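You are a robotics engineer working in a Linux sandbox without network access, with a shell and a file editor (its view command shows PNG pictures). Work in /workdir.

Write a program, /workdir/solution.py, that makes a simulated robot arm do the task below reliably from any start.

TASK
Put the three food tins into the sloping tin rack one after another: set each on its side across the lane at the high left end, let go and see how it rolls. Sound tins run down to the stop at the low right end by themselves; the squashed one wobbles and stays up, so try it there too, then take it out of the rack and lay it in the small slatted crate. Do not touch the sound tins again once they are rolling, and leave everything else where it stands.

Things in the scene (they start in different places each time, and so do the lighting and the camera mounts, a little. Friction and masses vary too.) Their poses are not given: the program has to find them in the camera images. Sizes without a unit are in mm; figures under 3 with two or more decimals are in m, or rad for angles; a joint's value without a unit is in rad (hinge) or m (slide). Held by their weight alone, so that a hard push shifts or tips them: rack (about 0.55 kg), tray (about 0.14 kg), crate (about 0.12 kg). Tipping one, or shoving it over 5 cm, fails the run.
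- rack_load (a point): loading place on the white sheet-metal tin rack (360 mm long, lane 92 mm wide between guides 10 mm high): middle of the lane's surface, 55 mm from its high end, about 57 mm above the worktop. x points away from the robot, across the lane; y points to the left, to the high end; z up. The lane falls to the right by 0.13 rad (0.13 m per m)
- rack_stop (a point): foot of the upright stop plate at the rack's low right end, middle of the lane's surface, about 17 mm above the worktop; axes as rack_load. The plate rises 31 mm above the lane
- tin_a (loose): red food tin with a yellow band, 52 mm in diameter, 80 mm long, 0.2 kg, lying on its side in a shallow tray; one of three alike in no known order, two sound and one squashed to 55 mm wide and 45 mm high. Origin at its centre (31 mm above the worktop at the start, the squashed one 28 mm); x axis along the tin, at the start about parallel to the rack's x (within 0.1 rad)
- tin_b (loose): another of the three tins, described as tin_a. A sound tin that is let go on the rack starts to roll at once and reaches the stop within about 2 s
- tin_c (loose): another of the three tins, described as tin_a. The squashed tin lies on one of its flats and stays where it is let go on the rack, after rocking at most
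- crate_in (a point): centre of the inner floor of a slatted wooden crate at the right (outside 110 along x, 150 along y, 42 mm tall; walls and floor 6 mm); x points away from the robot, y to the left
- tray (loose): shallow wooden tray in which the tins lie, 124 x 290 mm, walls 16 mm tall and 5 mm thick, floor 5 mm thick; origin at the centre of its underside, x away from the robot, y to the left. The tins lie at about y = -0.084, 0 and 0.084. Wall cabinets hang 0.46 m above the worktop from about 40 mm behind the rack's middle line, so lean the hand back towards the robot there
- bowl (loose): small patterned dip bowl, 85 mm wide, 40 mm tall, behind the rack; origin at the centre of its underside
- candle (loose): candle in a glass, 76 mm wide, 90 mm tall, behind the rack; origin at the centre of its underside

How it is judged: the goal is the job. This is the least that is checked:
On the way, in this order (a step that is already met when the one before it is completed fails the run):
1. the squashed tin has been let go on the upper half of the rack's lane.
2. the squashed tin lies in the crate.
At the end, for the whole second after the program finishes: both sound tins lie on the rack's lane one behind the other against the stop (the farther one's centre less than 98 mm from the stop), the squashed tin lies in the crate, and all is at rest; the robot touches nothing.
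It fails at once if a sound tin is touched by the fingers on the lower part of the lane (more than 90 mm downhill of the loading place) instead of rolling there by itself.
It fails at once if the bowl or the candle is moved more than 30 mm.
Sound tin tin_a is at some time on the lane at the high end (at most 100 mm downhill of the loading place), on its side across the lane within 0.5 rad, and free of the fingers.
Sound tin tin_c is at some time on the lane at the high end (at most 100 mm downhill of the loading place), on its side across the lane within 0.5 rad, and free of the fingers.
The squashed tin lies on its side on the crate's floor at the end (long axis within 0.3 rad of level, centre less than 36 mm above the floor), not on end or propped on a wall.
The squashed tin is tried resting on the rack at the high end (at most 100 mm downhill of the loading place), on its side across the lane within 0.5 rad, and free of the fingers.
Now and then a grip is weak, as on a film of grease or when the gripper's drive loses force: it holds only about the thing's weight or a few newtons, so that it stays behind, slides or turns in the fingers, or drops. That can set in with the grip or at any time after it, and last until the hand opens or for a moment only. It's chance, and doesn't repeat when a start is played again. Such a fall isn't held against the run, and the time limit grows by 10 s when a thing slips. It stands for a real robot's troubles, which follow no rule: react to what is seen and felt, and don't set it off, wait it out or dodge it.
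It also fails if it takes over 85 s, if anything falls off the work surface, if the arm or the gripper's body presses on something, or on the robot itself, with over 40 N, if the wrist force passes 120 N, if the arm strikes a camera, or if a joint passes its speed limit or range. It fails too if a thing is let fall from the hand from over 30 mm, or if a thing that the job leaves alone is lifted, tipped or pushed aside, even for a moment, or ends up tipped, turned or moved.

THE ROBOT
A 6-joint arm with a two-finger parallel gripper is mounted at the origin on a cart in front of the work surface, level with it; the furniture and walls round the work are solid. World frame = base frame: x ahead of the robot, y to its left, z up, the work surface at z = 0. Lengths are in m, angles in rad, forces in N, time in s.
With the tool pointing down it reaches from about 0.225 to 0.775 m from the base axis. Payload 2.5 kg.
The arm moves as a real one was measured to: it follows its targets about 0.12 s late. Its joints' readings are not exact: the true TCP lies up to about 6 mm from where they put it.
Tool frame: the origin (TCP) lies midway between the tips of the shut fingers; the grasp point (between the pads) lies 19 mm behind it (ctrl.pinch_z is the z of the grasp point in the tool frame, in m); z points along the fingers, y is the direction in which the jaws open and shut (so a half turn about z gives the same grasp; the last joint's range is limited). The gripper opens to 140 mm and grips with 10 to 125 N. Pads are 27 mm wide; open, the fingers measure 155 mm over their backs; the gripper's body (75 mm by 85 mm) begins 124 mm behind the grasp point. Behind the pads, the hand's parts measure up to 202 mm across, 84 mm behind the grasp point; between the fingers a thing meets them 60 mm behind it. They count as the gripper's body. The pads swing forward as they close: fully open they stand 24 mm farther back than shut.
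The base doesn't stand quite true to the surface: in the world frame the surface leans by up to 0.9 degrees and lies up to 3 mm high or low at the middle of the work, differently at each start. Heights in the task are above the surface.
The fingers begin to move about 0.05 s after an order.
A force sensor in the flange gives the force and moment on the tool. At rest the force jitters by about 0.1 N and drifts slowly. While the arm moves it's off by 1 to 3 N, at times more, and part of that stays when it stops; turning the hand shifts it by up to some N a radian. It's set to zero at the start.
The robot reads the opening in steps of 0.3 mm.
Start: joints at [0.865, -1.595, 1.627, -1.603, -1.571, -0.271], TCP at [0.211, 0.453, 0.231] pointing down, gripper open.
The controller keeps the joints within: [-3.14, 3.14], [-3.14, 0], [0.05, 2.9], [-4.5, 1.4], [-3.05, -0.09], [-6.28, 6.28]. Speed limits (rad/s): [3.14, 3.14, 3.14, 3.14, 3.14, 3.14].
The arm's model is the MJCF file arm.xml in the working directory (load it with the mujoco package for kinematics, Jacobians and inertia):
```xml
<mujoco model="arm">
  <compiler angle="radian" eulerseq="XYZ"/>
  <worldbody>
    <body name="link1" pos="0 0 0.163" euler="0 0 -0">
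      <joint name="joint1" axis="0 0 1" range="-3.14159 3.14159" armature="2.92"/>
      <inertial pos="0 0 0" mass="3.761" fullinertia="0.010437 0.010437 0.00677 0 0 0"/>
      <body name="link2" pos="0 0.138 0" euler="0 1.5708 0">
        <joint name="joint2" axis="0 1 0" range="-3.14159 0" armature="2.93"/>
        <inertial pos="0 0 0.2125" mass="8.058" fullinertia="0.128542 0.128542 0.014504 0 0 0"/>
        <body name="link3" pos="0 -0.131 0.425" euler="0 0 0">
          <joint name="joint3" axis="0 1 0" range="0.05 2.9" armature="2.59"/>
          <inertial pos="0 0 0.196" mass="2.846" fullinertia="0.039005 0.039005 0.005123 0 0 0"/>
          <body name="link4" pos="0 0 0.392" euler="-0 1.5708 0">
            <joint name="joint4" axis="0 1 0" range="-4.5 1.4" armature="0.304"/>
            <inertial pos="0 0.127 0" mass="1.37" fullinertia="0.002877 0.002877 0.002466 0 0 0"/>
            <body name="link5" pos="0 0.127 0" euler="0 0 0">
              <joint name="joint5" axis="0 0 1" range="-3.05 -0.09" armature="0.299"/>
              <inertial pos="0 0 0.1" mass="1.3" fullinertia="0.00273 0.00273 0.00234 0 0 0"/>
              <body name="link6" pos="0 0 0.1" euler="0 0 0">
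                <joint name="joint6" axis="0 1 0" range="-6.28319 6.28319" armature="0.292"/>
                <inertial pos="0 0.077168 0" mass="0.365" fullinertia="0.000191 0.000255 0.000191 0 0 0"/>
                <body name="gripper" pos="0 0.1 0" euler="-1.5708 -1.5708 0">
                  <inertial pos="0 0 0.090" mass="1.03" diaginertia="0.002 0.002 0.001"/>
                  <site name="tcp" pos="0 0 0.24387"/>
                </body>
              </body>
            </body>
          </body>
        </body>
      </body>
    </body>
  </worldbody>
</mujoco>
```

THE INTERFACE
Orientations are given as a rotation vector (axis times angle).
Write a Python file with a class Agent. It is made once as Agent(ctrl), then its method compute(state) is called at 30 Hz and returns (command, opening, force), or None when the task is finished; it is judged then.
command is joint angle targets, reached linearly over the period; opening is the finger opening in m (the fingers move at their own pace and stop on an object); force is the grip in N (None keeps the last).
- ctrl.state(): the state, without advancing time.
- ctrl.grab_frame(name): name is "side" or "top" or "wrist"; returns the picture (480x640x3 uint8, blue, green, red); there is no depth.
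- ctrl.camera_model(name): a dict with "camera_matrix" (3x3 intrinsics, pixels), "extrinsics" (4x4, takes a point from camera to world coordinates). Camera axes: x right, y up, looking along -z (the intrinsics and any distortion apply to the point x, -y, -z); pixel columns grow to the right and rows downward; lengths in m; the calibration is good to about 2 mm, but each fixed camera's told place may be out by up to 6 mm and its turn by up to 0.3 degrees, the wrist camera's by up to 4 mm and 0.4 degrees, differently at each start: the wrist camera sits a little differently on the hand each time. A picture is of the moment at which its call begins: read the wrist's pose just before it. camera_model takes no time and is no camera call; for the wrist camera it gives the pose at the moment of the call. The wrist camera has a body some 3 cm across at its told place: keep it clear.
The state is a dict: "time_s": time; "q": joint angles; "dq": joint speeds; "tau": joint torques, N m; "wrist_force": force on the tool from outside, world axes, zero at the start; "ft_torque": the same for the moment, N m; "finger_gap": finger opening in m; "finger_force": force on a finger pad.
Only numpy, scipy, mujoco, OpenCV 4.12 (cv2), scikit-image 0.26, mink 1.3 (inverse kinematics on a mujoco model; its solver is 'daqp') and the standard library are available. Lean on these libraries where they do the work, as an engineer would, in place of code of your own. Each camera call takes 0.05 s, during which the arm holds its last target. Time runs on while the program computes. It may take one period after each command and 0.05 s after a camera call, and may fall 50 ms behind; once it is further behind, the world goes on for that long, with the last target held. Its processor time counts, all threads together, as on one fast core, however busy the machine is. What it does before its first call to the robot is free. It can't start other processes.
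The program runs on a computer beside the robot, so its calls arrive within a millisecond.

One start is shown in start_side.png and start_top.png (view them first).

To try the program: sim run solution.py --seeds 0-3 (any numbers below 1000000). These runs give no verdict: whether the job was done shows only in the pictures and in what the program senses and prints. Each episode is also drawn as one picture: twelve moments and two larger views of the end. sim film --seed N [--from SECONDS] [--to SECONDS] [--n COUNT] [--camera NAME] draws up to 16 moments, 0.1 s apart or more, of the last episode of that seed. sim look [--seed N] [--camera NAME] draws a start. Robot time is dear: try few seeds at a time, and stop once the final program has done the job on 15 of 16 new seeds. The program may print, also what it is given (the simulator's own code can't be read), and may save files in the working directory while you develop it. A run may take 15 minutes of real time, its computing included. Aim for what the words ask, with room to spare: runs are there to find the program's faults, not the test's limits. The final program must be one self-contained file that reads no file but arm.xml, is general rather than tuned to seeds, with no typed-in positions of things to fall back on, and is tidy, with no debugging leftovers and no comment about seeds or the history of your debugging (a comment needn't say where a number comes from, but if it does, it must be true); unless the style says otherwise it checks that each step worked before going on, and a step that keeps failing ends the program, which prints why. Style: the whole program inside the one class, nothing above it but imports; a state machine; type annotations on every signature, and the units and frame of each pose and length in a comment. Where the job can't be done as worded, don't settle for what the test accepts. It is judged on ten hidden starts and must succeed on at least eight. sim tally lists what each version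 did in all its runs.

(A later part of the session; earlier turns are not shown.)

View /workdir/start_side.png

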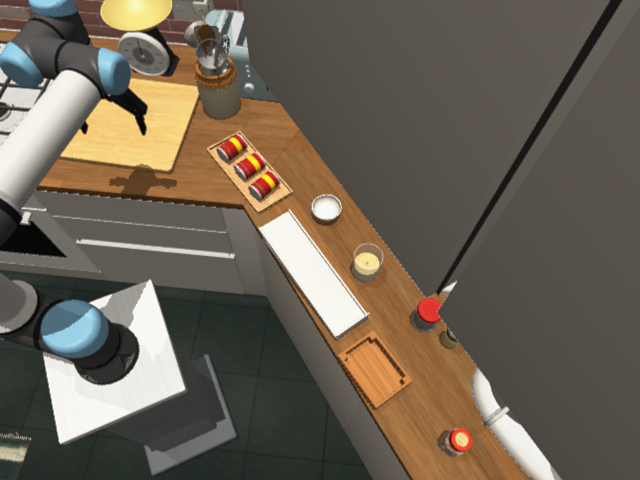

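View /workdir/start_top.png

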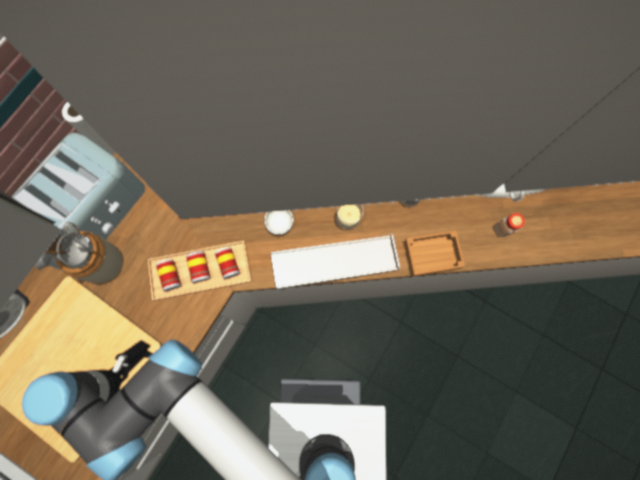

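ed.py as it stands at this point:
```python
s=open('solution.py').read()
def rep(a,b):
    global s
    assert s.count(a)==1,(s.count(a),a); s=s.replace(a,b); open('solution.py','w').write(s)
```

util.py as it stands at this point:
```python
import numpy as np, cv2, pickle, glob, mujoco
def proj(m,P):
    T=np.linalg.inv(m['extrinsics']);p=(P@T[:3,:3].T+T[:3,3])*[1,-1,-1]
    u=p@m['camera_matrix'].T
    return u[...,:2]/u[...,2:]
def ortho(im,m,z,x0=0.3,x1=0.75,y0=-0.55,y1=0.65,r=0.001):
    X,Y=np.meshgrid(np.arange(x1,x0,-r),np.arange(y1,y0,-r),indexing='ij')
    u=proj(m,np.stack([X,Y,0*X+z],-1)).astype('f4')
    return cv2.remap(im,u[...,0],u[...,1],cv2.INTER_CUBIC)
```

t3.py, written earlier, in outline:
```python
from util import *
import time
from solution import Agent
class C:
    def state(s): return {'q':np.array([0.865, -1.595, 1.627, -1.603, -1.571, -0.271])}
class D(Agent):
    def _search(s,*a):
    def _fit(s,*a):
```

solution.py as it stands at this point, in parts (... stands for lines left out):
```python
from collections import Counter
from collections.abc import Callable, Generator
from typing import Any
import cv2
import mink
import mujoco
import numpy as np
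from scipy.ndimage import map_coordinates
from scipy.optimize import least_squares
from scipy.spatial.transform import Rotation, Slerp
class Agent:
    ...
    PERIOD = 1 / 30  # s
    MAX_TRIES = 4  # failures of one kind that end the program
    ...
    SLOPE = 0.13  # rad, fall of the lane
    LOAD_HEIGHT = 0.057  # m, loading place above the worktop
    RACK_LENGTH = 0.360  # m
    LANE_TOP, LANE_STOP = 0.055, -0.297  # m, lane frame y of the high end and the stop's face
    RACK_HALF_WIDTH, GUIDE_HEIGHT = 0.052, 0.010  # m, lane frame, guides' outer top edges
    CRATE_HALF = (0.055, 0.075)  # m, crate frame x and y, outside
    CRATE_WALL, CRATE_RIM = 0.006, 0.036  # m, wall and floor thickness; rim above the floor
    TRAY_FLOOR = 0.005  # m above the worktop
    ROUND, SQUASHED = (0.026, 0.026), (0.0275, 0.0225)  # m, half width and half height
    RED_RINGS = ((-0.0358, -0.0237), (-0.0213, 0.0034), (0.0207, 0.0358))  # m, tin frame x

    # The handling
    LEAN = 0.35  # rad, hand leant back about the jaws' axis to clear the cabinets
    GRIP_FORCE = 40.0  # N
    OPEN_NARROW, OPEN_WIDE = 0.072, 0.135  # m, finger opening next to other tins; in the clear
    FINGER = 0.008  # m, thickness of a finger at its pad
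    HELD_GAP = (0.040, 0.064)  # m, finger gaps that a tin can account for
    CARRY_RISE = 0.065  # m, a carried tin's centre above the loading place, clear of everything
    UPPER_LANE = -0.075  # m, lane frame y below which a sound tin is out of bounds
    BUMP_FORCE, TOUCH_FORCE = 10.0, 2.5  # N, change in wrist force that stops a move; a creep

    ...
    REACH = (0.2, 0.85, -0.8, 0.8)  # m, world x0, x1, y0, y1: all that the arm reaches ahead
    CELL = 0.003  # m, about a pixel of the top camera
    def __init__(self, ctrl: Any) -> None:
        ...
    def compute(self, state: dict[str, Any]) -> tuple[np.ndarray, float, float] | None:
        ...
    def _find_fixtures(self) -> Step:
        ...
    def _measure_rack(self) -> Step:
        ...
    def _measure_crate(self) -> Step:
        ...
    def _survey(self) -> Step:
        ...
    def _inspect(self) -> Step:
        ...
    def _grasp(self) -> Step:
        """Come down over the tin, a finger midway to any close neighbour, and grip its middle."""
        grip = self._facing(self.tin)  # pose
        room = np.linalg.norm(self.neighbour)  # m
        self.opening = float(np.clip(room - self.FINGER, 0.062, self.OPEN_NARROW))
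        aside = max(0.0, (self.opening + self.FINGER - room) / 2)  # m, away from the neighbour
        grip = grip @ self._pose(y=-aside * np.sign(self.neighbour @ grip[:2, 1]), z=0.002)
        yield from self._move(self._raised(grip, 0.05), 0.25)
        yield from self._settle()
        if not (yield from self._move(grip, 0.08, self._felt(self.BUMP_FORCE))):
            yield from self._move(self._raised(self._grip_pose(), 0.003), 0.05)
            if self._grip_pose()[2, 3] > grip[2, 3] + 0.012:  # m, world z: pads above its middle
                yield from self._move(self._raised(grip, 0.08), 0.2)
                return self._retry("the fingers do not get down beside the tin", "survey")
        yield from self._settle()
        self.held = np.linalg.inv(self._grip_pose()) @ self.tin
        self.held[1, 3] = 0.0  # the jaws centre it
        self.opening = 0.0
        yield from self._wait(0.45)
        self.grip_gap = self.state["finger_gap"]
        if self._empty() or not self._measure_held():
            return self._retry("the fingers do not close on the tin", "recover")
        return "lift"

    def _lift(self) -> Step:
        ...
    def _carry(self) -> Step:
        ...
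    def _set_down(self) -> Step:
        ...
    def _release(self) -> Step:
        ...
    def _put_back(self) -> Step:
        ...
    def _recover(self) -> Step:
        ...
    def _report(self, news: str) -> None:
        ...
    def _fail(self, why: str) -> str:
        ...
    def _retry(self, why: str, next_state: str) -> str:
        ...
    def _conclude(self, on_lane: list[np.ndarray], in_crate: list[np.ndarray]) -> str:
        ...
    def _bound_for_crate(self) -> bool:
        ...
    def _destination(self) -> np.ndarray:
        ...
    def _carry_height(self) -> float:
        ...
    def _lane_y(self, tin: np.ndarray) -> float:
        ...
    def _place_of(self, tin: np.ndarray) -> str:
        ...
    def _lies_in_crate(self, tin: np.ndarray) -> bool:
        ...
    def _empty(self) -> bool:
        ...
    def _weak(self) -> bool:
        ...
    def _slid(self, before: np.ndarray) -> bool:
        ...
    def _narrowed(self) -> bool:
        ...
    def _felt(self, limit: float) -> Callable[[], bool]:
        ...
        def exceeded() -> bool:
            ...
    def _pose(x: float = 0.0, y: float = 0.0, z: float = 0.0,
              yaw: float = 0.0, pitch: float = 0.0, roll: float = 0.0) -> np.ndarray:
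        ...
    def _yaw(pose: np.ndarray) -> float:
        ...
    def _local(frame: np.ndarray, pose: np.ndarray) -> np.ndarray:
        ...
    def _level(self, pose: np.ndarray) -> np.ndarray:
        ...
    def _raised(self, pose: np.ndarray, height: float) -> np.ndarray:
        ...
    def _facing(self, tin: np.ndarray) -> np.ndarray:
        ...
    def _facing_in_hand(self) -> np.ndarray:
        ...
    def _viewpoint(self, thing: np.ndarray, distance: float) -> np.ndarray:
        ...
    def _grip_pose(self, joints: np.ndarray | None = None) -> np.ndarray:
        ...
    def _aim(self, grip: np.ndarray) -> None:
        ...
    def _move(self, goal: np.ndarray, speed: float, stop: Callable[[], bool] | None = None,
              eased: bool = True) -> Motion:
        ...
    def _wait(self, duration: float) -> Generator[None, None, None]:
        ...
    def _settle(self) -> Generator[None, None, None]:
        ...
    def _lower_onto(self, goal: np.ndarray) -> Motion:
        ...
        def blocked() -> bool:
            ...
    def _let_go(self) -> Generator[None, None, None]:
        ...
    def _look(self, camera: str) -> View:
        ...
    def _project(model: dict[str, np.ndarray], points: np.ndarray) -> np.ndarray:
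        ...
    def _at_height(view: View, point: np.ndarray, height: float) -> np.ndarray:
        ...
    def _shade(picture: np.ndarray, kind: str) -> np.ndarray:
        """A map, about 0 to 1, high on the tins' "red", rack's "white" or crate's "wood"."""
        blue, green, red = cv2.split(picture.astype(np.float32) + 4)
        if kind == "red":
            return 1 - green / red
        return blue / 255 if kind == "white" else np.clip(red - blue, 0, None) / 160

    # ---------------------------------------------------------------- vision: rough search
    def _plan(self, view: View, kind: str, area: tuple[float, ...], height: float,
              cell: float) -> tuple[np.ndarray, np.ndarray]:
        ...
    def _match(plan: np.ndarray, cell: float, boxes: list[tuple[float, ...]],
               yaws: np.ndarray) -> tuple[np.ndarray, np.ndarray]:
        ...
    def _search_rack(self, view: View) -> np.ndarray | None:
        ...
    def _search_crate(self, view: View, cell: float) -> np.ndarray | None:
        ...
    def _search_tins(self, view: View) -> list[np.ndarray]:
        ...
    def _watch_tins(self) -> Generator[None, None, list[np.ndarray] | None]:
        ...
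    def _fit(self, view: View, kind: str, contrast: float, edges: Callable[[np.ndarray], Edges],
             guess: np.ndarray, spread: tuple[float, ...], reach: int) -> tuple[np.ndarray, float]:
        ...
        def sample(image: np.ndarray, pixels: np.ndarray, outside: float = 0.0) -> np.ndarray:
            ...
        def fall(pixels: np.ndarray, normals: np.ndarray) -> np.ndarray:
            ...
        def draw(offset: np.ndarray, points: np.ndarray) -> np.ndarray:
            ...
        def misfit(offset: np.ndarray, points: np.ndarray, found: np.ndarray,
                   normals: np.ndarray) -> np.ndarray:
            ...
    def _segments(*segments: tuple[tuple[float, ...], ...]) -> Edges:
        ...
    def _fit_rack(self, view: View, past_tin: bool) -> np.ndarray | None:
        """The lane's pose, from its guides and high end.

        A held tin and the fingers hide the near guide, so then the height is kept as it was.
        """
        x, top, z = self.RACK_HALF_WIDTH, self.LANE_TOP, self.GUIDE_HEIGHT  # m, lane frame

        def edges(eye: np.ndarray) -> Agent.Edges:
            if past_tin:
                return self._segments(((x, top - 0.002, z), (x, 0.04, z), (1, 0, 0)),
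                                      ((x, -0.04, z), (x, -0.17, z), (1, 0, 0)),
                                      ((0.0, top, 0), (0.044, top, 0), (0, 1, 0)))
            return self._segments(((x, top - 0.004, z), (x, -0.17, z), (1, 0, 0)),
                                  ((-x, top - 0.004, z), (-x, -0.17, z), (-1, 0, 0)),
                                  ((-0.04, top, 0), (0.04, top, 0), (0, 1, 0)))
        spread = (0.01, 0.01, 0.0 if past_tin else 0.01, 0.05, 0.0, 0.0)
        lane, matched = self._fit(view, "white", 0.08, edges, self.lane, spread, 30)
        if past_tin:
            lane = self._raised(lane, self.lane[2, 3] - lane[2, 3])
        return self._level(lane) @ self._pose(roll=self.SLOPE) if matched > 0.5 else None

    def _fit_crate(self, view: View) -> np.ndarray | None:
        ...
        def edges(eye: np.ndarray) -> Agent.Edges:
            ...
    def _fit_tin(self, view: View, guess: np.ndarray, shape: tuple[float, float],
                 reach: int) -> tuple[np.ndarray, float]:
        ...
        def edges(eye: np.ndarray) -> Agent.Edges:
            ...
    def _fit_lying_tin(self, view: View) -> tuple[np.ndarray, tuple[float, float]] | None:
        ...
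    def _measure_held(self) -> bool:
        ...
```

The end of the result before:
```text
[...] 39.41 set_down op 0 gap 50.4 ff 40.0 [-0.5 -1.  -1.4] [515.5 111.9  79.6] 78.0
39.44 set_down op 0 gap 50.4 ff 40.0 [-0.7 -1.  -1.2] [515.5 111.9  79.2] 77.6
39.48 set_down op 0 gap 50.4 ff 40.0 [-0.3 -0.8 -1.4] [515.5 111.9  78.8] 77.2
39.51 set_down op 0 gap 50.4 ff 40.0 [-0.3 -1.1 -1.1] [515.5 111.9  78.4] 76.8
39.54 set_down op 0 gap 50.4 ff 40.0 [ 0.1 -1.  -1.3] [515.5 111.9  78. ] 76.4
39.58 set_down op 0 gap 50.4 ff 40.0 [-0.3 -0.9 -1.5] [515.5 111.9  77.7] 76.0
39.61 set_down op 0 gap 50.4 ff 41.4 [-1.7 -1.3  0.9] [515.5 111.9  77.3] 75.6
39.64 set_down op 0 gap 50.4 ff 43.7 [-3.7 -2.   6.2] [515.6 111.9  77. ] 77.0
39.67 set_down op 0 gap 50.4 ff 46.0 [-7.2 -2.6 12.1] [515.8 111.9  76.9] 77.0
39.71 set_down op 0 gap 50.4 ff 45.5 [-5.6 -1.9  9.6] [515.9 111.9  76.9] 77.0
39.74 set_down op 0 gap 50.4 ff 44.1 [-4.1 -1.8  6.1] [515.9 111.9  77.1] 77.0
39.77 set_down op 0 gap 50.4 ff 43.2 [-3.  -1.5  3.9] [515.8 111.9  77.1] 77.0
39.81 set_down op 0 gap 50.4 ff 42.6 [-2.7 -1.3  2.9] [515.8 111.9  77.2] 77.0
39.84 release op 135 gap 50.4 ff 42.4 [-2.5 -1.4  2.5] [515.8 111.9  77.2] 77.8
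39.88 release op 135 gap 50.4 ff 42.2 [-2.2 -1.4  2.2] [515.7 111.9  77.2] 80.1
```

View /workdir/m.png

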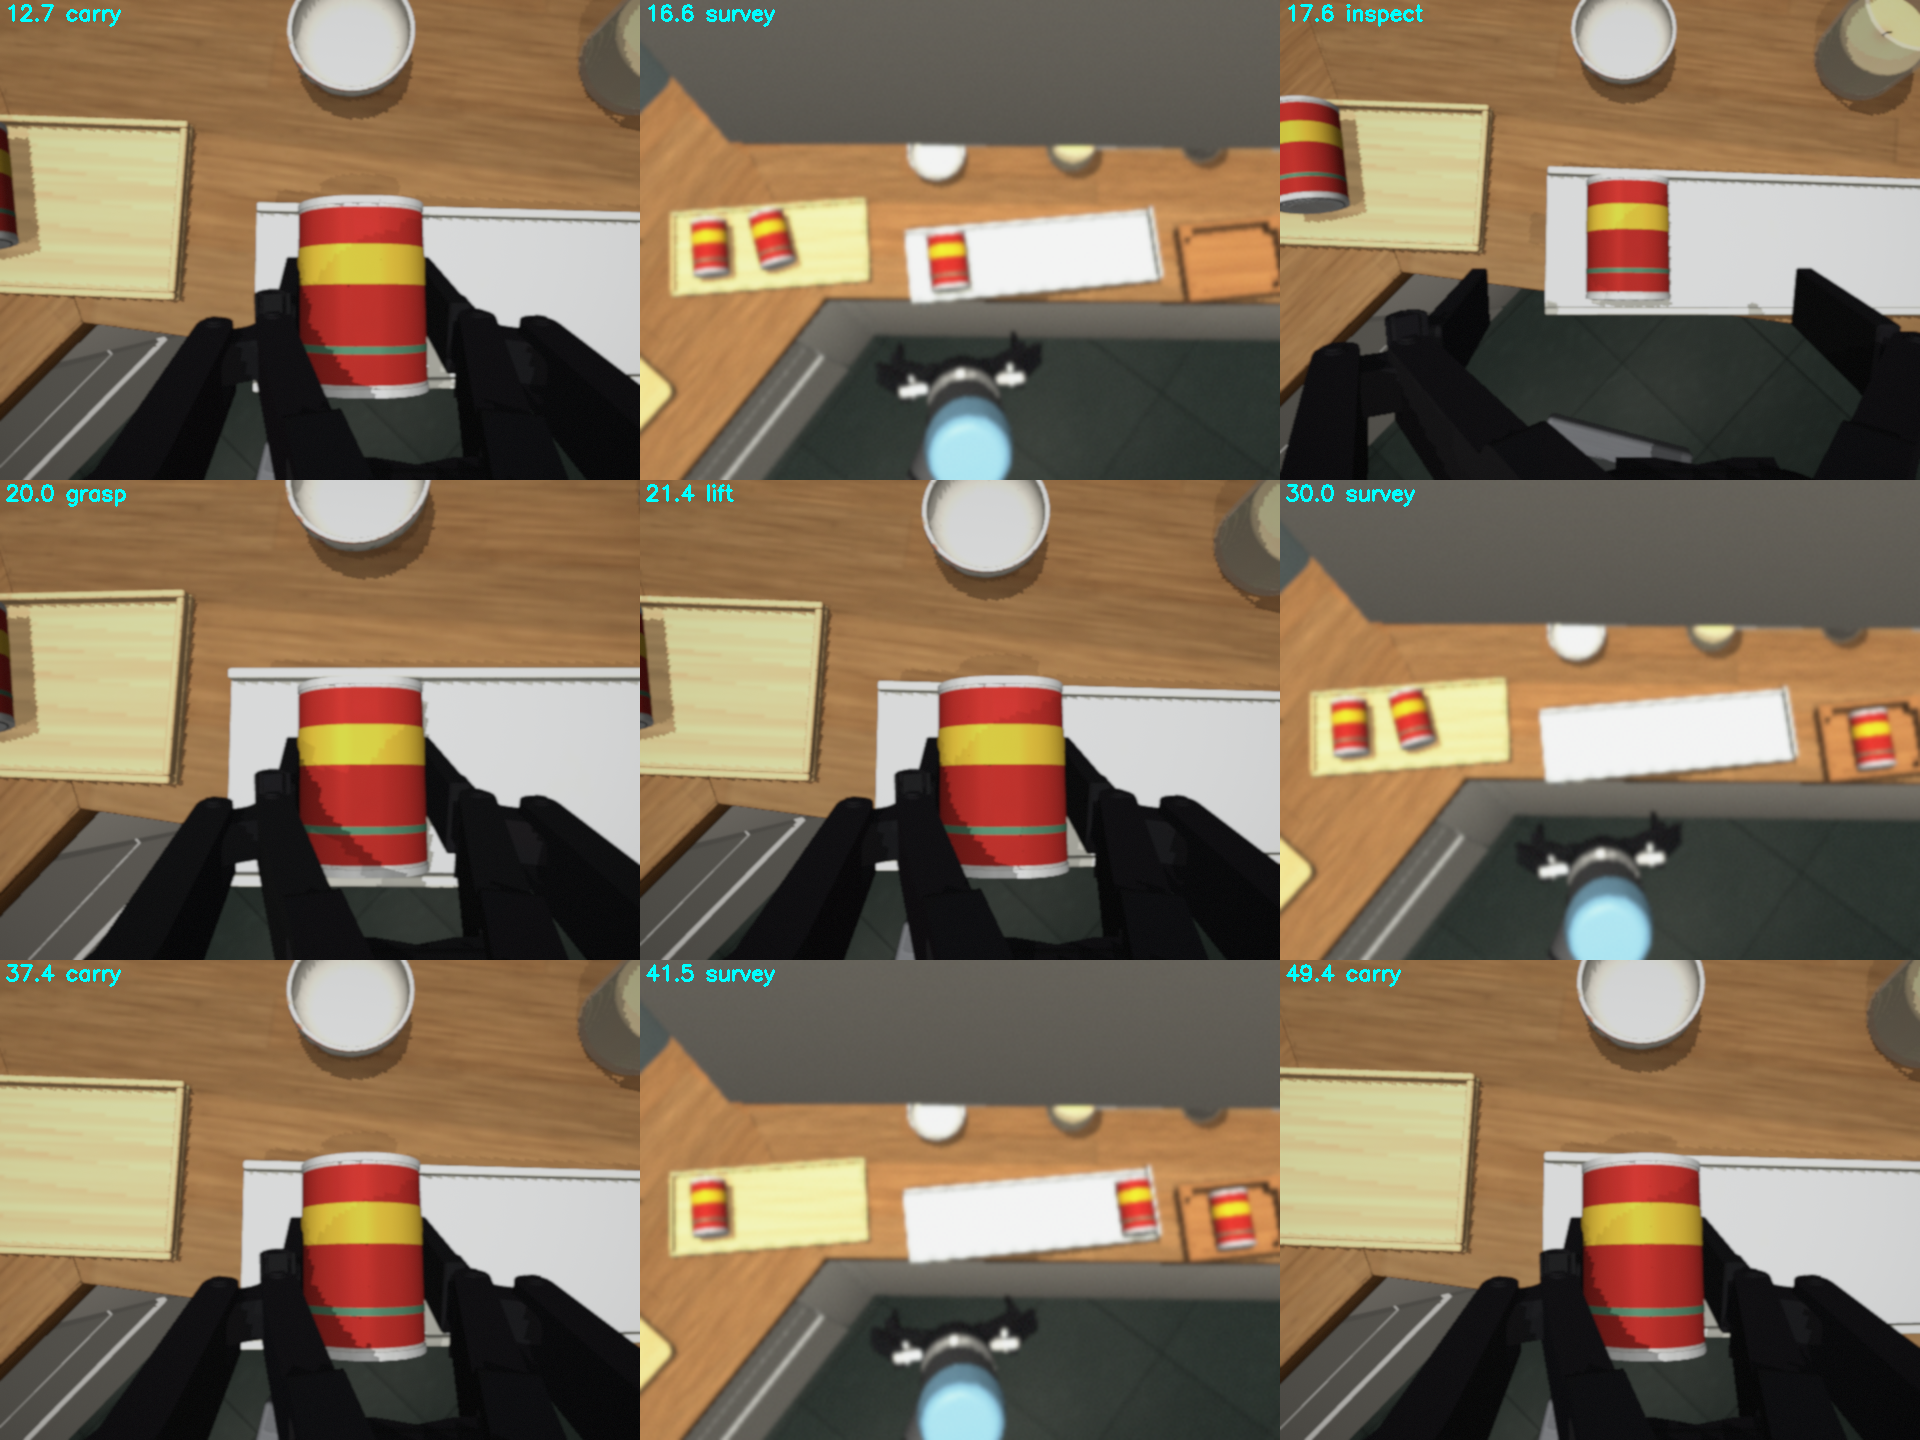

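```bash
cd /workdir; python - <<'E'
from ed import rep
rep('''        """A map, about 0 to 1, high on the tins' "red", rack's "white" or crate's "wood"."""
''','''        """A map, about 0 to 1, high on the tins' "red", rack's "white" or crate's "wood".

        "grey" tells the rack from wood whatever the shadows, but not from the floor.
        """
''')
rep('''            return 1 - green / red
''','''            return 1 - green / red
        if kind == "grey":
            return blue / red
''')
rep('''        lane, matched = self._fit(view, "white", 0.08, edges, self.lane, spread, 30)
''','''        kind = "grey" if past_tin else "white"
        lane, matched = self._fit(view, kind, 0.08, edges, self.lane, spread, 30)
''')
rep('''        grip = grip @ self._pose(y=-aside * np.sign(self.neighbour @ grip[:2, 1]), z=0.002)
''','''        grip = grip @ self._pose(y=-aside * np.sign(self.neighbour @ grip[:2, 1]),
                                 z=self.GRIP_HEIGHT - self.shape[1])
''')
rep('''    OPEN_NARROW, OPEN_WIDE''','''    GRIP_HEIGHT = 0.028  # m, grasp point above what a tin lies on, so the fingertips clear that
    OPEN_NARROW, OPEN_WIDE''')
rep("grip[2, 3] + 0.012:","grip[2, 3] + 0.01:")
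E
cat > t11.py <<'E'
from util import *
from solution import Agent
from t3 import C,sh
class D(Agent):
    def _fit(s,*a):
        r=super()._fit(*a); s.m=r[1]; return r
rng=np.random.default_rng(0)
def spread(a,v,pt,L,sx,sy,syaw,sz):
    out=[]
    for k in range(10):
        a.lane=L@a._pose(*(rng.uniform(-1,1,4)*[sx,sy,sz,syaw])); r=a._fit_rack(v,pt)
        out.append([99,99,99] if r is None else np.abs(a._local(L,r))*1e3)
    return np.max(out,axis=0).round(1)
for f in sorted(glob.glob('data/r_*')+glob.glob('old/r_*')+glob.glob('cr/s*')):
    fr=pickle.load(open(f,'rb'))[0]; a=D(C())
    if f[:2]=='cr': fr=[(0,'',0,v) for v in fr]
    a.lane=a._search_rack(fr[0][3]); L=a._fit_rack(fr[1][3],False)
    o=f[:11]+' first '+str(spread(a,fr[1][3],False,L,.01,.008,.02,.007))
    cs=[x for x in fr if x[1]=='carry']
    for x,y in zip(cs,cs[1:]):
        if y[0]==x[0]:
            a.lane=L; N=a._fit_rack(y[3],True); o+=' | %s m%.2f'%((a._local(L,N)*1e3).round(1)[:2],a.m); L=N
            o+=' sp '+str(spread(a,y[3],True,L,.006,.012,.02,0)[:2])
    print(o)
E
python t11.py
```

```text
cr/s109.pkl first [0.  6.  0.2]
cr/s110.pkl first [0.  0.  0.1]
cr/s111.pkl first [0.  0.  0.1]
cr/s205.pkl first [0.  0.  0.1]
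cr/s206.pkl first [10.1  1.   8.6]
cr/s211.pkl first [0.  0.1 0.1]
cr/s217.pkl first [0.  6.9 0.1]
cr/s224.pkl first [0. 0. 0.]
cr/s233.pkl first [0.  0.  0.1]
cr/s234.pkl first [0.  0.  0.1]
cr/s238.pkl first [10.8  0.9  9.7]
cr/s241.pkl first [0.  6.6 0.1]
data/r_5280 first [0.  0.  0.1] | [ 0.1 -0.2] m0.99 sp [0.  0.2] | [-0.  -7.1] m0.98 sp [0.2 0.3] | [-0.2 -0.2] m0.98 sp [0.  0.1]
data/r_5349 first [0.  0.  0.1] | [ 0.5 -0.2] m0.96 sp [0.  0.2] | [1.2 6.8] m0.94 sp [0.2 0.3] | [-0.2 -4.6] m0.98 sp [0.2 0.3]
data/r_5380 first [0.  0.  0.1] | [ 0.5 -0. ] m0.95 sp [0.  0.2] | [-0.1 -9.2] m0.96 sp [0.3 0.2] | [-0.3 -2.2] m0.95 sp [0.1 0.3]
data/r_5426 first [0.  0.  0.2] | [0.  0.4] m0.94 sp [0.  0.2] | [-0.   0.1] m0.94 sp [0.  0.2] | [ 0.1 -6. ] m0.96 sp [0.2 0.3]
data/r_5932 first [0. 0. 0.] | [ 0.4 -0.2] m0.97 sp [0.  0.2] | [ 0.  -7.7] m0.99 sp [0.2 0.2] | [-0.2 -0.2] m0.97 sp [0.  0.2]
old/r_5234_ first [0.  0.  0.1] | [0.7 0. ] m0.98 sp [0.  0.2] | [ -0.5 -12.1] m0.98 sp [0.4 0.3] | [-0.6 -5.7] m0.98 sp [0.2 0.3]
old/r_5264_ first [0.  0.  0.1] | [ 0.5 -0.5] m0.98 sp [0.  0.2] | [  0.  -10.1] m0.94 sp [0.3 0.3] | [-0.4 -4.2] m0.95 sp [0.1 0.2]
old/r_5407_ first [0.  6.9 0.1] | [ 0.3 -0. ] m0.97 sp [0.  0.2] | [-0.1 -7.5] m0.98 sp [0.2 0.3] | [-0.4 -5.7] m0.99 sp [0.2 0.2]
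old/r_5466_ first [0.  0.  0.1] | [ 0.6 -0.4] m0.98 sp [0.  0.2] | [ 0.3 -5.2] m0.98 sp [0.1 0.2] | [-0.3 -3.6] m0.98 sp [0.1 0.2]
old/r_5769_ first [0.  0.  0.1] | [ 0.5 -8.4] m0.98 sp [0.2 0.3] | [-0.4 -3.6] m0.96 sp [0.1 0.2]
old/r_6015_ first [0.  5.6 0. ] | [ 0.8 -0.5] m0.97 sp [0.  0.1] | [-0.1  0. ] m0.97 sp [0.  0.2] | [ 0.  -6.6] m0.99 sp [0.2 0.3]
old/r_7646_ first [ 0.  24.   0.1] | [ 0.2 -0.1] m0.96 sp [0.  0.1] | [-12.2  -2.1] m0.96 sp [0.1 0.2] | [ 0.5 -5.2] m0.98 sp [0.2 0.2]
```

```bash
cd /workdir; python - <<'E'
from ed import rep
rep('''        lane, matched = self._fit(view, kind, 0.08, edges, self.lane, spread, 30)
''','''        fits = [self._fit(view, kind, 0.08, edges, self.lane @ self._pose(yaw=turn), spread, 30)
                for turn in (0.0, -0.02, 0.02)]  # rad
        lane, matched = fits[int(np.argmax([share for _, share in fits]))]
''')
E
python t11.py | cut -c1-150; awk 'length>100{print FILENAME": "FNR": "length}' solution.py
```

```text
cr/s109.pkl first [0.  0.  0.2]
cr/s110.pkl first [0.  0.  0.1]
cr/s111.pkl first [0.  0.  0.1]
cr/s205.pkl first [0.  0.  0.1]
cr/s206.pkl first [0.  0.  0.1]
cr/s211.pkl first [0.  0.  0.1]
cr/s217.pkl first [0.  0.  0.1]
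cr/s224.pkl first [0. 0. 0.]
cr/s233.pkl first [0.  0.  0.1]
cr/s234.pkl first [0.  0.1 0.1]
cr/s238.pkl first [0. 0. 0.]
cr/s241.pkl first [0.  0.  0.1]
data/r_5280 first [0.  0.  0.1] | [ 0.1 -0.2] m0.98 sp [0.  0.2] | [-0.  -7.1] m0.98 sp [0.2 0.3] | [-0.3 -0.1] m0.98 sp [0.  0.2]
data/r_5349 first [0.  0.  0.1] | [ 0.5 -0.2] m0.96 sp [0.  0.2] | [1.2 6.8] m0.94 sp [0.2 0.3] | [-0.2 -4.6] m0.98 sp [0.2 0.3]
data/r_5380 first [0.  0.  0.1] | [ 0.5 -0. ] m0.95 sp [0.  0.2] | [-0.1 -9.2] m0.96 sp [0.3 0.2] | [-0.3 -2.2] m0.95 sp [0.1 0.3]
data/r_5426 first [0.1 0.  0.2] | [0.  0.4] m0.94 sp [0.  0.2] | [-0.   0.1] m0.94 sp [0.  0.2] | [ 0. -6.] m0.96 sp [0.2 0.3]
data/r_5932 first [0. 0. 0.] | [ 0.4 -0.2] m0.97 sp [0.  0.2] | [ 0.  -7.7] m0.99 sp [0.2 0.2] | [-0.2 -0.2] m0.97 sp [0.  0.2]
old/r_5234_ first [0. 0. 0.] | [0.7 0. ] m0.98 sp [0.  0.2] | [ -0.5 -12.1] m0.98 sp [0.4 0.3] | [-0.6 -5.7] m0.98 sp [0.2 0.3]
old/r_5264_ first [0.  0.  0.1] | [ 0.5 -0.5] m0.98 sp [0.  0.2] | [  0.  -10.2] m0.94 sp [0.3 0.3] | [-0.4 -4.2] m0.94 sp [0.1 0.2]
old/r_5407_ first [0.  0.  0.1] | [ 0.3 -0. ] m0.97 sp [0.  0.2] | [-0.1 -7.5] m0.98 sp [0.2 0.3] | [-0.4 -5.7] m0.99 sp [0.2 0.2]
old/r_5466_ first [0. 0. 0.] | [ 0.6 -0.4] m0.98 sp [0.  0.2] | [ 0.3 -5.2] m0.98 sp [0.1 0.2] | [-0.4 -3.6] m0.98 sp [0.1 0.2]
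old/r_5769_ first [0.  0.  0.1] | [ 0.5 -8.4] m0.98 sp [0.2 0.3] | [-0.4 -3.6] m0.96 sp [0.1 0.2]
old/r_6015_ first [0. 0. 0.] | [ 0.8 -0.6] m0.97 sp [0.  0.1] | [-0.1  0. ] m0.97 sp [0.  0.2] | [ 0.  -6.6] m0.99 sp [0.2 0.3]
old/r_7646_ first [0.  0.  0.1] | [ 0.2 -0.1] m0.96 sp [0.  0.1] | [-12.2  -2.1] m0.96 sp [0.1 0.2] | [ 0.5 -5.2] m0.98 sp [0.2 0.2]
```

```bash
cd /workdir; sed -n '/--- decisions/,$p' solution.py; python -m pyflakes solution.py 2>&1 | head
```

```text
    # ---------------------------------------------------------------- decisions

    def _report(self, news: str) -> None:
        print(f"{self.state['time_s']:5.1f} s  {news}")

    def _fail(self, why: str) -> str:
        self._report(f"giving up: {why}")
        return "failed"

    def _retry(self, why: str, next_state: str) -> str:
        """Count a failure and go on with next_state, unless it keeps happening."""
        self.failures[why] += 1
        if self.failures[why] >= self.MAX_TRIES:
            return self._fail(f"{why} ({self.MAX_TRIES} times)")
        self._report(why)
        return next_state

    def _conclude(self, on_lane: list[np.ndarray], in_crate: list[np.ndarray]) -> str:
        """Judge the final poses of the tins, those on the lane listed from the stop upwards."""
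        if len(on_lane) != 2 or len(in_crate) != 1:
            return self._fail(f"{len(on_lane)} tins are on the lane, {len(in_crate)} in the crate")
        reach = self._lane_y(on_lane[1]) - self.LANE_STOP  # m, up the lane from the stop
        if reach > 0.098:
            return self._fail("a sound tin stopped short and may not be touched again")
        self._report(f"done: the second sound tin lies {reach * 1000:.0f} mm from the stop")
        return "done"

    def _bound_for_crate(self) -> bool:
        return self.stayed_up and not self.crated and self.shape == self.SQUASHED

    def _destination(self) -> np.ndarray:
        """Pose of the surface on which the tin in work is to be laid."""
        return self.crate if self._bound_for_crate() else self.lane

    def _carry_height(self) -> float:
        """World z (m) of a carried tin's centre."""
        return float(self.lane[2, 3] + self.CARRY_RISE)

    def _lane_y(self, tin: np.ndarray) -> float:
        """How far a tin lies uphill of the loading place (m, lane frame)."""
        return float(self._local(self.lane, tin)[1])

    def _place_of(self, tin: np.ndarray) -> str:
        """Where a tin lies: on the "upper" or "lower" lane, in the "crate", or "loose"."""
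        x, y, _ = self._local(self.lane, tin)
        if abs(x) < self.RACK_HALF_WIDTH and self.LANE_STOP < y < self.LANE_TOP:
            return "upper" if y > self.UPPER_LANE else "lower"
        in_crate = np.all(np.abs(self._local(self.crate, tin)[:2]) < self.CRATE_HALF)
        return "crate" if in_crate else "loose"

    def _lies_in_crate(self, tin: np.ndarray) -> bool:
        return bool(self._place_of(tin) == "crate" and abs(tin[2, 0]) < 0.15
                    and self._local(self.crate, tin)[2] < 0.032)

    def _empty(self) -> bool:
        return not self.HELD_GAP[0] < self.state["finger_gap"] < self.HELD_GAP[1]

    def _weak(self) -> bool:
        return self._empty() or self.state["finger_force"] < 0.4 * self.GRIP_FORCE

    def _slid(self, before: np.ndarray) -> bool:
        """Whether the tin has moved in the fingers since it was at `before` (grip frame)."""
        return bool(np.linalg.norm(self.held[:3, 3] - before[:3, 3]) > 0.004
                    or np.linalg.norm(self.held[:3, 0] - before[:3, 0]) > 0.12 or self._narrowed())

    def _narrowed(self) -> bool:
        """Whether the fingers have closed further, as when the squashed tin rolls over in them."""
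        return self.state["finger_gap"] < self.grip_gap - 0.0025

    def _felt(self, limit: float) -> Callable[[], bool]:
        """A test for the upward wrist force growing by `limit` (N) over what it is now."""
        start = self.state["wrist_force"][2]

        def exceeded() -> bool:
            return self.state["wrist_force"][2] - start > limit
        return exceeded

    # ---------------------------------------------------------------- geometry

    @staticmethod
    def _pose(x: float = 0.0, y: float = 0.0, z: float = 0.0,
              yaw: float = 0.0, pitch: float = 0.0, roll: float = 0.0) -> np.ndarray:
        pose = np.eye(4)
        pose[:3, :3] = Rotation.from_euler("ZYX", [yaw, pitch, roll]).as_matrix()
        pose[:3, 3] = x, y, z
        return pose

    @staticmethod
    def _yaw(pose: np.ndarray) -> float:
        return float(np.arctan2(pose[1, 0], pose[0, 0]))

    @staticmethod
    def _local(frame: np.ndarray, pose: np.ndarray) -> np.ndarray:
        """The position (m) of a pose in another frame."""
        return frame[:3, :3].T @ (pose[:3, 3] - frame[:3, 3])

    def _level(self, pose: np.ndarray) -> np.ndarray:
        return self._pose(*pose[:3, 3], yaw=self._yaw(pose))

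    def _raised(self, pose: np.ndarray, height: float) -> np.ndarray:
        """The pose `height` (m, world z) higher."""
        return self._pose(z=height) @ pose

    def _facing(self, tin: np.ndarray) -> np.ndarray:
        """A tin's pose, turned end for end if need be so that x points away from the robot."""
        return tin if tin[:3, 0] @ self.lane[:3, 0] > 0 else tin @ self._pose(yaw=np.pi)

    def _facing_in_hand(self) -> np.ndarray:
        """The held tin's pose in the grip frame, turned end for end to agree with that frame."""
        return self.held if self.held[0, 0] > 0 else self.held @ self._pose(yaw=np.pi)

    def _viewpoint(self, thing: np.ndarray, distance: float) -> np.ndarray:
        """The grip pose, `distance` (m) back along the fingers, for a wrist view of a thing."""
        return (self._pose(*thing[:3, 3], yaw=self._yaw(self.lane))
                @ self._pose(x=-distance * np.sin(self.LEAN), z=distance * np.cos(self.LEAN)))

    def _grip_pose(self, joints: np.ndarray | None = None) -> np.ndarray:
        """Pose of the grip frame at the given joint angles (rad), by default the measured ones."""
        self.arm.update(self.state["q"] if joints is None else joints)
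        tcp = self.arm.get_transform_frame_to_world("tcp", "site").as_matrix()
        return tcp @ np.linalg.inv(self.tcp_in_grip)

    # ---------------------------------------------------------------- motion

    def _aim(self, grip: np.ndarray) -> None:
        """Set the joint targets for a grip pose close to the last one."""
        self.arm.update(self.command)
        self.ik_task.set_target(mink.SE3.from_matrix(grip @ self.tcp_in_grip))
        for _ in range(2):
            velocity = mink.solve_ik(self.arm, [self.ik_task], self.PERIOD, "daqp", damping=1e-6)
            self.arm.integrate_inplace(velocity, self.PERIOD)
        self.command = self.arm.q.copy()

    def _move(self, goal: np.ndarray, speed: float, stop: Callable[[], bool] | None = None,
              eased: bool = True) -> Motion:
        """Move the grip frame straight to `goal` at about `speed` (m/s); False if stopped."""
        start = self._grip_pose(self.command)
        ends = Rotation.from_matrix([start[:3, :3], goal[:3, :3]])
        turn = Slerp([0, 1], ends)
        distance = np.linalg.norm(goal[:3, 3] - start[:3, 3])  # m
        duration = max(distance / speed, (ends[0].inv() * ends[1]).magnitude() / 0.9)  # s
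        steps = int(np.ceil((duration + (0.25 if eased else 0.0)) / self.PERIOD))
        for time in np.linspace(0, 1, steps + 1)[1:]:
            if stop is not None and stop():
                self.command = np.array(self.state["q"])
                return False
            share = (1 - np.cos(np.pi * time)) / 2 if eased else time
            pose = start + share * (goal - start)
            pose[:3, :3] = turn(share).as_matrix()
            self._aim(pose)
            yield
        return True

    def _wait(self, duration: float) -> Generator[None, None, None]:
        for _ in range(round(duration / self.PERIOD)):
            yield

    def _settle(self) -> Generator[None, None, None]:
        """Wait, for 0.4 s at most, until the arm has caught up with its targets."""
        for _ in range(12):
            yield
            if np.abs(self.state["q"] - self.command).max() < 6e-4:
                return

    def _lower_onto(self, goal: np.ndarray) -> Motion:
        """Lower the held tin towards the pose `goal`, the last part by feel; True on contact."""
        held = self._facing_in_hand()
        tilt = float(np.arcsin(held[2, 0]))  # rad, nose up in the hand
        grip = goal @ np.linalg.inv(held)
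        if abs(tilt) > 0.2:  # levelling it fully would swing the hand towards the cabinets
            spare = tilt - np.clip(tilt, -0.2, 0.2)  # rad
            grip = goal @ self._pose(z=0.04 * abs(spare), pitch=-spare) @ np.linalg.inv(held)
        margin = 0.007  # m, world z, allowed for the error in the measured heights
        height = self._grip_pose(self.command)[2, 3] - grip[2, 3]  # m
        bumped = self._felt(self.BUMP_FORCE)

        def blocked() -> bool:
            return bumped() or self._empty()
        over, near = self._raised(grip, height), self._raised(grip, min(height, margin))  # poses
        clear = ((yield from self._move(over, 0.11, blocked))
                 and (yield from self._move(near, 0.11, blocked)))
        yield from self._settle()
        if not clear or blocked():
            return True
        clear = yield from self._move(self._raised(grip, -2 * margin), 0.012,
                                      self._felt(self.TOUCH_FORCE), eased=False)
        yield from self._wait(0.2)
        return not clear

    def _let_go(self) -> Generator[None, None, None]:
        """Open just enough to free a tin, and draw the fingers up clear of it."""
        self.opening = self.OPEN_NARROW
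        yield from self._wait(0.3)
        grip = self._grip_pose()
        yield from self._move(self._raised(grip, max(0.02, self._carry_height() - grip[2, 3])), 0.2)

    # ---------------------------------------------------------------- vision: pictures

    def _look(self, camera: str) -> View:
        model = {key: np.array(value) for key, value in self.ctrl.camera_model(camera).items()}
        if camera == "top":
            model["extrinsics"][:3, 3] += self.top_shift
        return self.ctrl.grab_frame(camera), model

    @staticmethod
    def _project(model: dict[str, np.ndarray], points: np.ndarray) -> np.ndarray:
        """Pixels (column, row) of points (m, world)."""
        camera = model["extrinsics"]
        rays = ((points - camera[:3, 3]) @ camera[:3, :3] * (1, -1, -1)) @ model["camera_matrix"].T
        return rays[..., :2] / rays[..., 2:]

    @staticmethod
    def _at_height(view: View, point: np.ndarray, height: float) -> np.ndarray:
        """Where the line of sight through a point (m, world) is at `height` (m, world z)."""
        eye = view[1]["extrinsics"][:3, 3]
        return eye + (point - eye) * (height - eye[2]) / (point[2] - eye[2])

    @staticmethod
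    def _shade(picture: np.ndarray, kind: str) -> np.ndarray:
        """A map, about 0 to 1, high on the tins' "red", rack's "white" or crate's "wood".

        "grey" tells the rack from wood whatever the shadows, but not from the floor.
        """
        blue, green, red = cv2.split(picture.astype(np.float32) + 4)
        if kind == "red":
            return 1 - green / red
        if kind == "grey":
            return blue / red
        return blue / 255 if kind == "white" else np.clip(red - blue, 0, None) / 160

    # ---------------------------------------------------------------- vision: rough search

    def _plan(self, view: View, kind: str, area: tuple[float, ...], height: float,
              cell: float) -> tuple[np.ndarray, np.ndarray]:
        """A grid (m, world) over `area` (x0, x1, y0, y1) at `height`, and the `kind` map on it."""
        grid = np.stack(np.meshgrid(np.arange(*area[:2], cell), np.arange(*area[2:], cell),
                                    [height], indexing="ij"), axis=-1)[:, :, 0]
        pixels = self._project(view[1], grid).astype(np.float32)
        return grid, cv2.remap(self._shade(view[0], kind), pixels, None, cv2.INTER_LINEAR,
                               borderMode=cv2.BORDER_REPLICATE)

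    @staticmethod
    def _match(plan: np.ndarray, cell: float, boxes: list[tuple[float, ...]],
               yaws: np.ndarray) -> tuple[np.ndarray, np.ndarray]:
        """The best score of a pattern, and its yaw (rad, world), at each point of a plan view.

        The pattern is painted from boxes (x0, x1, y0, y1 in m in the thing's frame, value).
        """
        half = int(np.hypot(boxes[0][1], boxes[0][3]) / cell) + 2
        across, along = np.mgrid[-half:half + 1, -half:half + 1] * cell
        scores = []
        for yaw in yaws:
            x = np.cos(yaw) * across + np.sin(yaw) * along
            y = np.cos(yaw) * along - np.sin(yaw) * across
            pattern, support = np.zeros_like(x), np.zeros_like(x)
            for x0, x1, y0, y1, value in boxes:
                inside = np.minimum(np.minimum(x - x0, x1 - x), np.minimum(y - y0, y1 - y))
                cover = np.clip(inside / cell + 0.5, 0, 1)
                pattern += cover * (value - pattern)
                support = np.maximum(support, cover)
            pattern -= support * pattern.sum() / support.sum()
            scores.append(cv2.filter2D(plan, -1, pattern / (pattern ** 2).sum()))
        return np.max(scores, axis=0), yaws[np.argmax(scores, axis=0)]

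    def _search_rack(self, view: View) -> np.ndarray | None:
        """The lane's pose, from the best white strip of the rack's size."""
        width, length = self.RACK_HALF_WIDTH, self.RACK_LENGTH / 2  # m, halves
        middle = self.LANE_TOP - length  # m, lane frame y
        boxes = [(-width - 0.02, width + 0.02, -length - 0.02, length + 0.02, 0),
                 (-width, width, -length, length, 1)]
        height = self.LOAD_HEIGHT + middle * self.SLOPE + self.GUIDE_HEIGHT
        grid, plan = self._plan(view, "white", self.REACH, height, self.CELL)
        score, yaw = self._match(plan, self.CELL, boxes, np.arange(-0.6, 0.6, 0.03))
        best = np.unravel_index(score.argmax(), score.shape)
        if score[best] < 0.25:
            return None
        strip = self._pose(*grid[best], yaw=yaw[best])
        high, low = (  # m, world: the two ends, each at its own height
            self._at_height(view, (strip @ self._pose(y=y))[:3, 3], height + y * self.SLOPE)
            for y in (length, -length))
        heading = np.arctan2(low[0] - high[0], high[1] - low[1])
        return (self._pose(*(high + low) / 2, yaw=heading, roll=self.SLOPE)
                @ self._pose(y=-middle, z=-self.GUIDE_HEIGHT))

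    def _search_crate(self, view: View, cell: float) -> np.ndarray | None:
        """The crate's pose, from the best light, thin rim of its size to the right of the rack.

        Tint and shadows vary, so every edge counts alike however strong it is: the rim is
        matched against the divergence of the picture's normalised gradient. `cell` is in m.
        """
        (x, y), wall = self.CRATE_HALF, self.CRATE_WALL
        end_x, end_y, _ = (self.lane @ self._pose(y=self.LANE_STOP))[:3, 3]  # m, world
        area = (end_x - 0.2, end_x + 0.2, end_y - 0.4, end_y + 0.05)  # m, world
        height = self.lane[2, 3] - self.LOAD_HEIGHT + wall + self.CRATE_RIM  # m, world z
        grid, plan = self._plan(view, "wood", area, height, cell)
        slope = np.array(np.gradient(cv2.GaussianBlur(plan, (0, 0), 0.6)))
        slope /= np.hypot(np.linalg.norm(slope, axis=0), 0.025)
        ridges = -np.gradient(slope[0], axis=0) - np.gradient(slope[1], axis=1)
        boxes = [(-x - wall, x + wall, -y - wall, y + wall, 0), (-x, x, -y, y, 1),
                 (wall - x, x - wall, wall - y, y - wall, 0)]
        yaws = self._yaw(self.lane) + np.arange(-0.3, 0.3, 10 * cell)
        score, yaw = self._match(ridges, cell, boxes, yaws)
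        score[grid[..., 1] > end_y - y + 0.015] = 0
        best = np.unravel_index(score.argmax(), score.shape)
        if score[best] < 0.05:
            return None
        return self._pose(*grid[best], yaw=yaw[best]) @ self._pose(z=-self.CRATE_RIM)

    def _search_tins(self, view: View) -> list[np.ndarray]:
        """Poses of up to three tins lying on their sides, from the rings of their labels."""
        radius = self.ROUND[0]
        boxes = [(-0.044, 0.044, -radius - 0.005, radius + 0.005, 0)]
        boxes += [(x0, x1, -radius, radius, 1) for x0, x1 in self.RED_RINGS]
        yaws = self._yaw(self.lane) + np.linspace(-np.pi, np.pi, 32, endpoint=False)
        grid, plan = self._plan(view, "red", self.REACH, 0.06, self.CELL)
        plan = np.maximum(plan, np.median(plan[plan > 0.2]))  # only what is redder than wood counts
        score, yaw = self._match(plan, self.CELL, boxes, yaws)
        tins = []
        while len(tins) < 3 and score.max() > 0.145:
            best = np.unravel_index(score.argmax(), score.shape)
            score[np.linalg.norm(grid - grid[best], axis=-1) < 0.048] = 0
            tin = self._pose(*grid[best], yaw=yaw[best])
            height = self.TRAY_FLOOR + radius  # m, world z of its centre
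            if self._place_of(tin) in ("upper", "lower"):
                height = self.lane[2, 3] + self._lane_y(tin) * self.SLOPE + radius
            face = height + 0.7 * radius  # m, world z of the side turned to the camera
            tin[:3, 3] = (*self._at_height(view, grid[best], face)[:2], height)
            tins.append(tin)
        return tins

    def _watch_tins(self) -> Generator[None, None, list[np.ndarray] | None]:
        """Poses of the three tins, once two looks agree; None if they never do."""
        before: list[np.ndarray] = []
        for _ in range(8):
            yield from self._wait(0.2)
            tins = self._search_tins(self._look("top"))
            if len(tins) == len(before) == 3 and all(
                    min(np.linalg.norm(tin[:3, 3] - old[:3, 3]) for old in before) < 0.005
                    for tin in tins):
                return tins
            before = tins
        return None

    # ---------------------------------------------------------------- vision: exact fit

    def _fit(self, view: View, kind: str, contrast: float, edges: Callable[[np.ndarray], Edges],
             guess: np.ndarray, spread: tuple[float, ...], reach: int) -> tuple[np.ndarray, float]:
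        """Fit a thing's edges, where the `kind` map falls outwards by `contrast`, to a picture.

        `edges` gives those visible from an eye position (m, thing's frame). `spread` is how far
        `guess` may be out in x, y, z (m), yaw, pitch and roll (rad), in the thing's frame, and
        `reach` how far in the picture (pixels). Returns the pose and the share of edges matched.
        """
        picture, model = view
        shade = self._shade(picture, kind)
        fingers = cv2.dilate(np.uint8(cv2.blur(picture, (3, 3)).max(axis=2) < 32), np.ones((7, 7)))

        def sample(image: np.ndarray, pixels: np.ndarray, outside: float = 0.0) -> np.ndarray:
            return map_coordinates(image, np.moveaxis(pixels, -1, 0)[::-1], order=1, cval=outside)

        def fall(pixels: np.ndarray, normals: np.ndarray) -> np.ndarray:
            return sample(shade, pixels - normals) - sample(shade, pixels + normals)

        def draw(offset: np.ndarray, points: np.ndarray) -> np.ndarray:
            pose = guess @ self._pose(*(offset * spread))
            return self._project(model, points @ pose[:3, :3].T + pose[:3, 3])

        def misfit(offset: np.ndarray, points: np.ndarray, found: np.ndarray,
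                   normals: np.ndarray) -> np.ndarray:
            return np.r_[((draw(offset, points) - found) * normals).sum(axis=1), offset]

        offset, matched = np.zeros(6), 0.0
        for span in (8, 6, 4, 2.5):  # pixels searched to each side of an edge
            eye = self._local(guess @ self._pose(*(offset * spread)), model["extrinsics"])
            points, outward = edges(eye)
            pixels = draw(offset, points)
            normals = draw(offset, points + 1e-4 * outward) - pixels
            normals /= np.linalg.norm(normals, axis=1, keepdims=True)
            if reach:  # first slide the whole outline to where it fits best
                shifts = np.mgrid[-reach:reach + 1:3, -reach:reach + 1:3].reshape(2, -1).T
                score = np.clip(fall(pixels + shifts[:, None], normals), 0, 2 * contrast)
                pixels, reach = pixels + shifts[score.sum(axis=1).argmax()], 0
            steps = np.arange(-span, span + 0.1, 0.25)
            lines = pixels[:, None] + steps[:, None] * normals[:, None]
            strength = fall(lines, normals[:, None]) * (1 - 0.2 * np.abs(steps) / span)
            found = lines[np.arange(len(points)), strength.argmax(axis=1)]
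            in_sight = sample(np.float32(fingers), pixels, outside=1.0) == 0
            good = in_sight & (strength.max(axis=1) > contrast)
            if good.sum() < 25:
                return guess, 0.0
            result = least_squares(misfit, offset, loss="soft_l1", f_scale=0.7, max_nfev=12,
                                   ftol=1e-3, args=(points[good], found[good], normals[good]))
            offset = result.x
            matched = np.exp(-(result.fun[:-6] / 1.2) ** 2).sum() / in_sight.sum()
        return guess @ self._pose(*(offset * spread)), float(matched)

    @staticmethod
    def _segments(*segments: tuple[tuple[float, ...], ...]) -> Edges:
        """Edge points every 4 mm along segments given as (start, end, outward direction)."""
        points, outward = [], []
        for start, end, direction in segments:
            count = int(np.linalg.norm(np.subtract(end, start)) / 0.004) + 1
            points.append(np.linspace(start, end, count))
            outward.append(np.tile(direction, (count, 1)))
        return np.vstack(points), np.vstack(outward)

    def _fit_rack(self, view: View, past_tin: bool) -> np.ndarray | None:
        """The lane's pose, from its guides and high end.

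        A held tin and the fingers hide the near guide, so then the height is kept as it was.
        """
        x, top, z = self.RACK_HALF_WIDTH, self.LANE_TOP, self.GUIDE_HEIGHT  # m, lane frame

        def edges(eye: np.ndarray) -> Agent.Edges:
            if past_tin:
                return self._segments(((x, top - 0.002, z), (x, 0.04, z), (1, 0, 0)),
                                      ((x, -0.04, z), (x, -0.17, z), (1, 0, 0)),
                                      ((0.0, top, 0), (0.044, top, 0), (0, 1, 0)))
            return self._segments(((x, top - 0.004, z), (x, -0.17, z), (1, 0, 0)),
                                  ((-x, top - 0.004, z), (-x, -0.17, z), (-1, 0, 0)),
                                  ((-0.04, top, 0), (0.04, top, 0), (0, 1, 0)))
        spread = (0.01, 0.01, 0.0 if past_tin else 0.01, 0.05, 0.0, 0.0)
        kind = "grey" if past_tin else "white"
        fits = [self._fit(view, kind, 0.08, edges, self.lane @ self._pose(yaw=turn), spread, 30)
                for turn in (0.0, -0.02, 0.02)]  # rad
        lane, matched = fits[int(np.argmax([share for _, share in fits]))]
        if past_tin:
            lane = self._raised(lane, self.lane[2, 3] - lane[2, 3])
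        return self._level(lane) @ self._pose(roll=self.SLOPE) if matched > 0.5 else None

    def _fit_crate(self, view: View) -> np.ndarray | None:
        """The crate's pose, from the outer and inner edges of its rim."""
        def edges(eye: np.ndarray) -> Agent.Edges:
            sides, z = [], self.CRATE_RIM
            for inset, post, out in ((0.0, 0.003, 1), (self.CRATE_WALL, 0.016, -1)):
                x, y = np.subtract(self.CRATE_HALF, inset)
                for s in (-1, 1):
                    sides.append(((s * x, post - y, z), (s * x, y - post, z), (s * out, 0, 0)))
                    sides.append(((post - x, s * y, z), (x - post, s * y, z), (0, s * out, 0)))
            return self._segments(*sides)
        spread = (0.01, 0.01, 0.005, 0.1, 0.0, 0.0)
        guesses = (self.crate, self._search_crate(view, self.CELL / 2))  # from top and wrist views
        fits = [self._fit(view, "wood", 0.06, edges, guess, spread, 18)
                for guess in guesses if guess is not None]
        crate, matched = fits[int(fits[-1][1] > fits[0][1])]
        return crate if matched > 0.5 else None

    def _fit_tin(self, view: View, guess: np.ndarray, shape: tuple[float, float],
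                 reach: int) -> tuple[np.ndarray, float]:
        """A tin's pose and the share matched, from the outlines of its label's red rings."""
        angle = np.linspace(-np.pi, np.pi, 72, endpoint=False)
        normal = np.c_[np.zeros_like(angle), np.sin(angle), np.cos(angle)]
        flat = np.sign(normal.round(6)) * (0, shape[0] - shape[1], 0)
        section = shape[1] * normal + flat  # m, tin frame

        def edges(eye: np.ndarray) -> Agent.Edges:
            sight = (eye - section) * (0, 1, 1)
            facing = (sight * normal).sum(axis=1) / np.linalg.norm(sight, axis=1)
            arc = section[facing > 0.35]
            flanks = np.flatnonzero((facing > 0) != np.roll(facing > 0, 1))
            points, outward = [], []
            for x0, x1 in self.RED_RINGS:
                for x, sign in ((x0, -1), (x1, 1)):
                    points.append(arc + (x, 0, 0))
                    outward.append(np.tile((sign, 0, 0), (len(arc), 1)))
                for x in np.arange(x0 + 0.002, x1 - 0.001, 0.002):
                    points.append(section[flanks] + (x, 0, 0))
                    outward.append(normal[flanks])
            return np.vstack(points), np.vstack(outward)
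        return self._fit(view, "red", 0.12, edges, guess, (0.01, 0.01, 0.01, 0.2, 0.1, 0.0), reach)

    def _fit_lying_tin(self, view: View) -> tuple[np.ndarray, tuple[float, float]] | None:
        """Pose and cross-section of the chosen tin where it lies."""
        guess = self._level(self.tin)
        if self._place_of(guess) in ("upper", "lower"):
            turn = self._yaw(guess) - self._yaw(self.lane)
            guess[:3, :3] = (self.lane @ self._pose(yaw=turn))[:3, :3]
        fits = [(*self._fit_tin(view, guess, shape, 30), shape)
                for shape in (self.ROUND, self.SQUASHED)]
        tin, matched, shape = fits[int(fits[1][1] > fits[0][1])]
        return (tin, shape) if matched > 0.6 else None

    def _measure_held(self) -> bool:
        """Update the tin's pose in the grip frame from the wrist camera; False if unseen."""
        grip = self._grip_pose(self.ctrl.state()["q"])
        view = self._look("wrist")
        best, best_matched = None, 0.45
        # How it may have slipped: down (m, world z) and about the jaws' axis (rad)
        for drop, pitch in ((0, 0), (0.012, 0), (0, 0.3), (0, -0.3), (0.006, 0.6), (0.006, -0.6)):
            guess = self._raised(grip @ self.held @ self._pose(pitch=pitch), -drop)
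            tin, matched = self._fit_tin(view, guess, self.shape, 24)
            if matched > best_matched:
                best, best_matched = tin, matched
            if matched > 0.68:
                break
        if best is not None:
            self.held = np.linalg.inv(grip) @ best
        return best is not None
```

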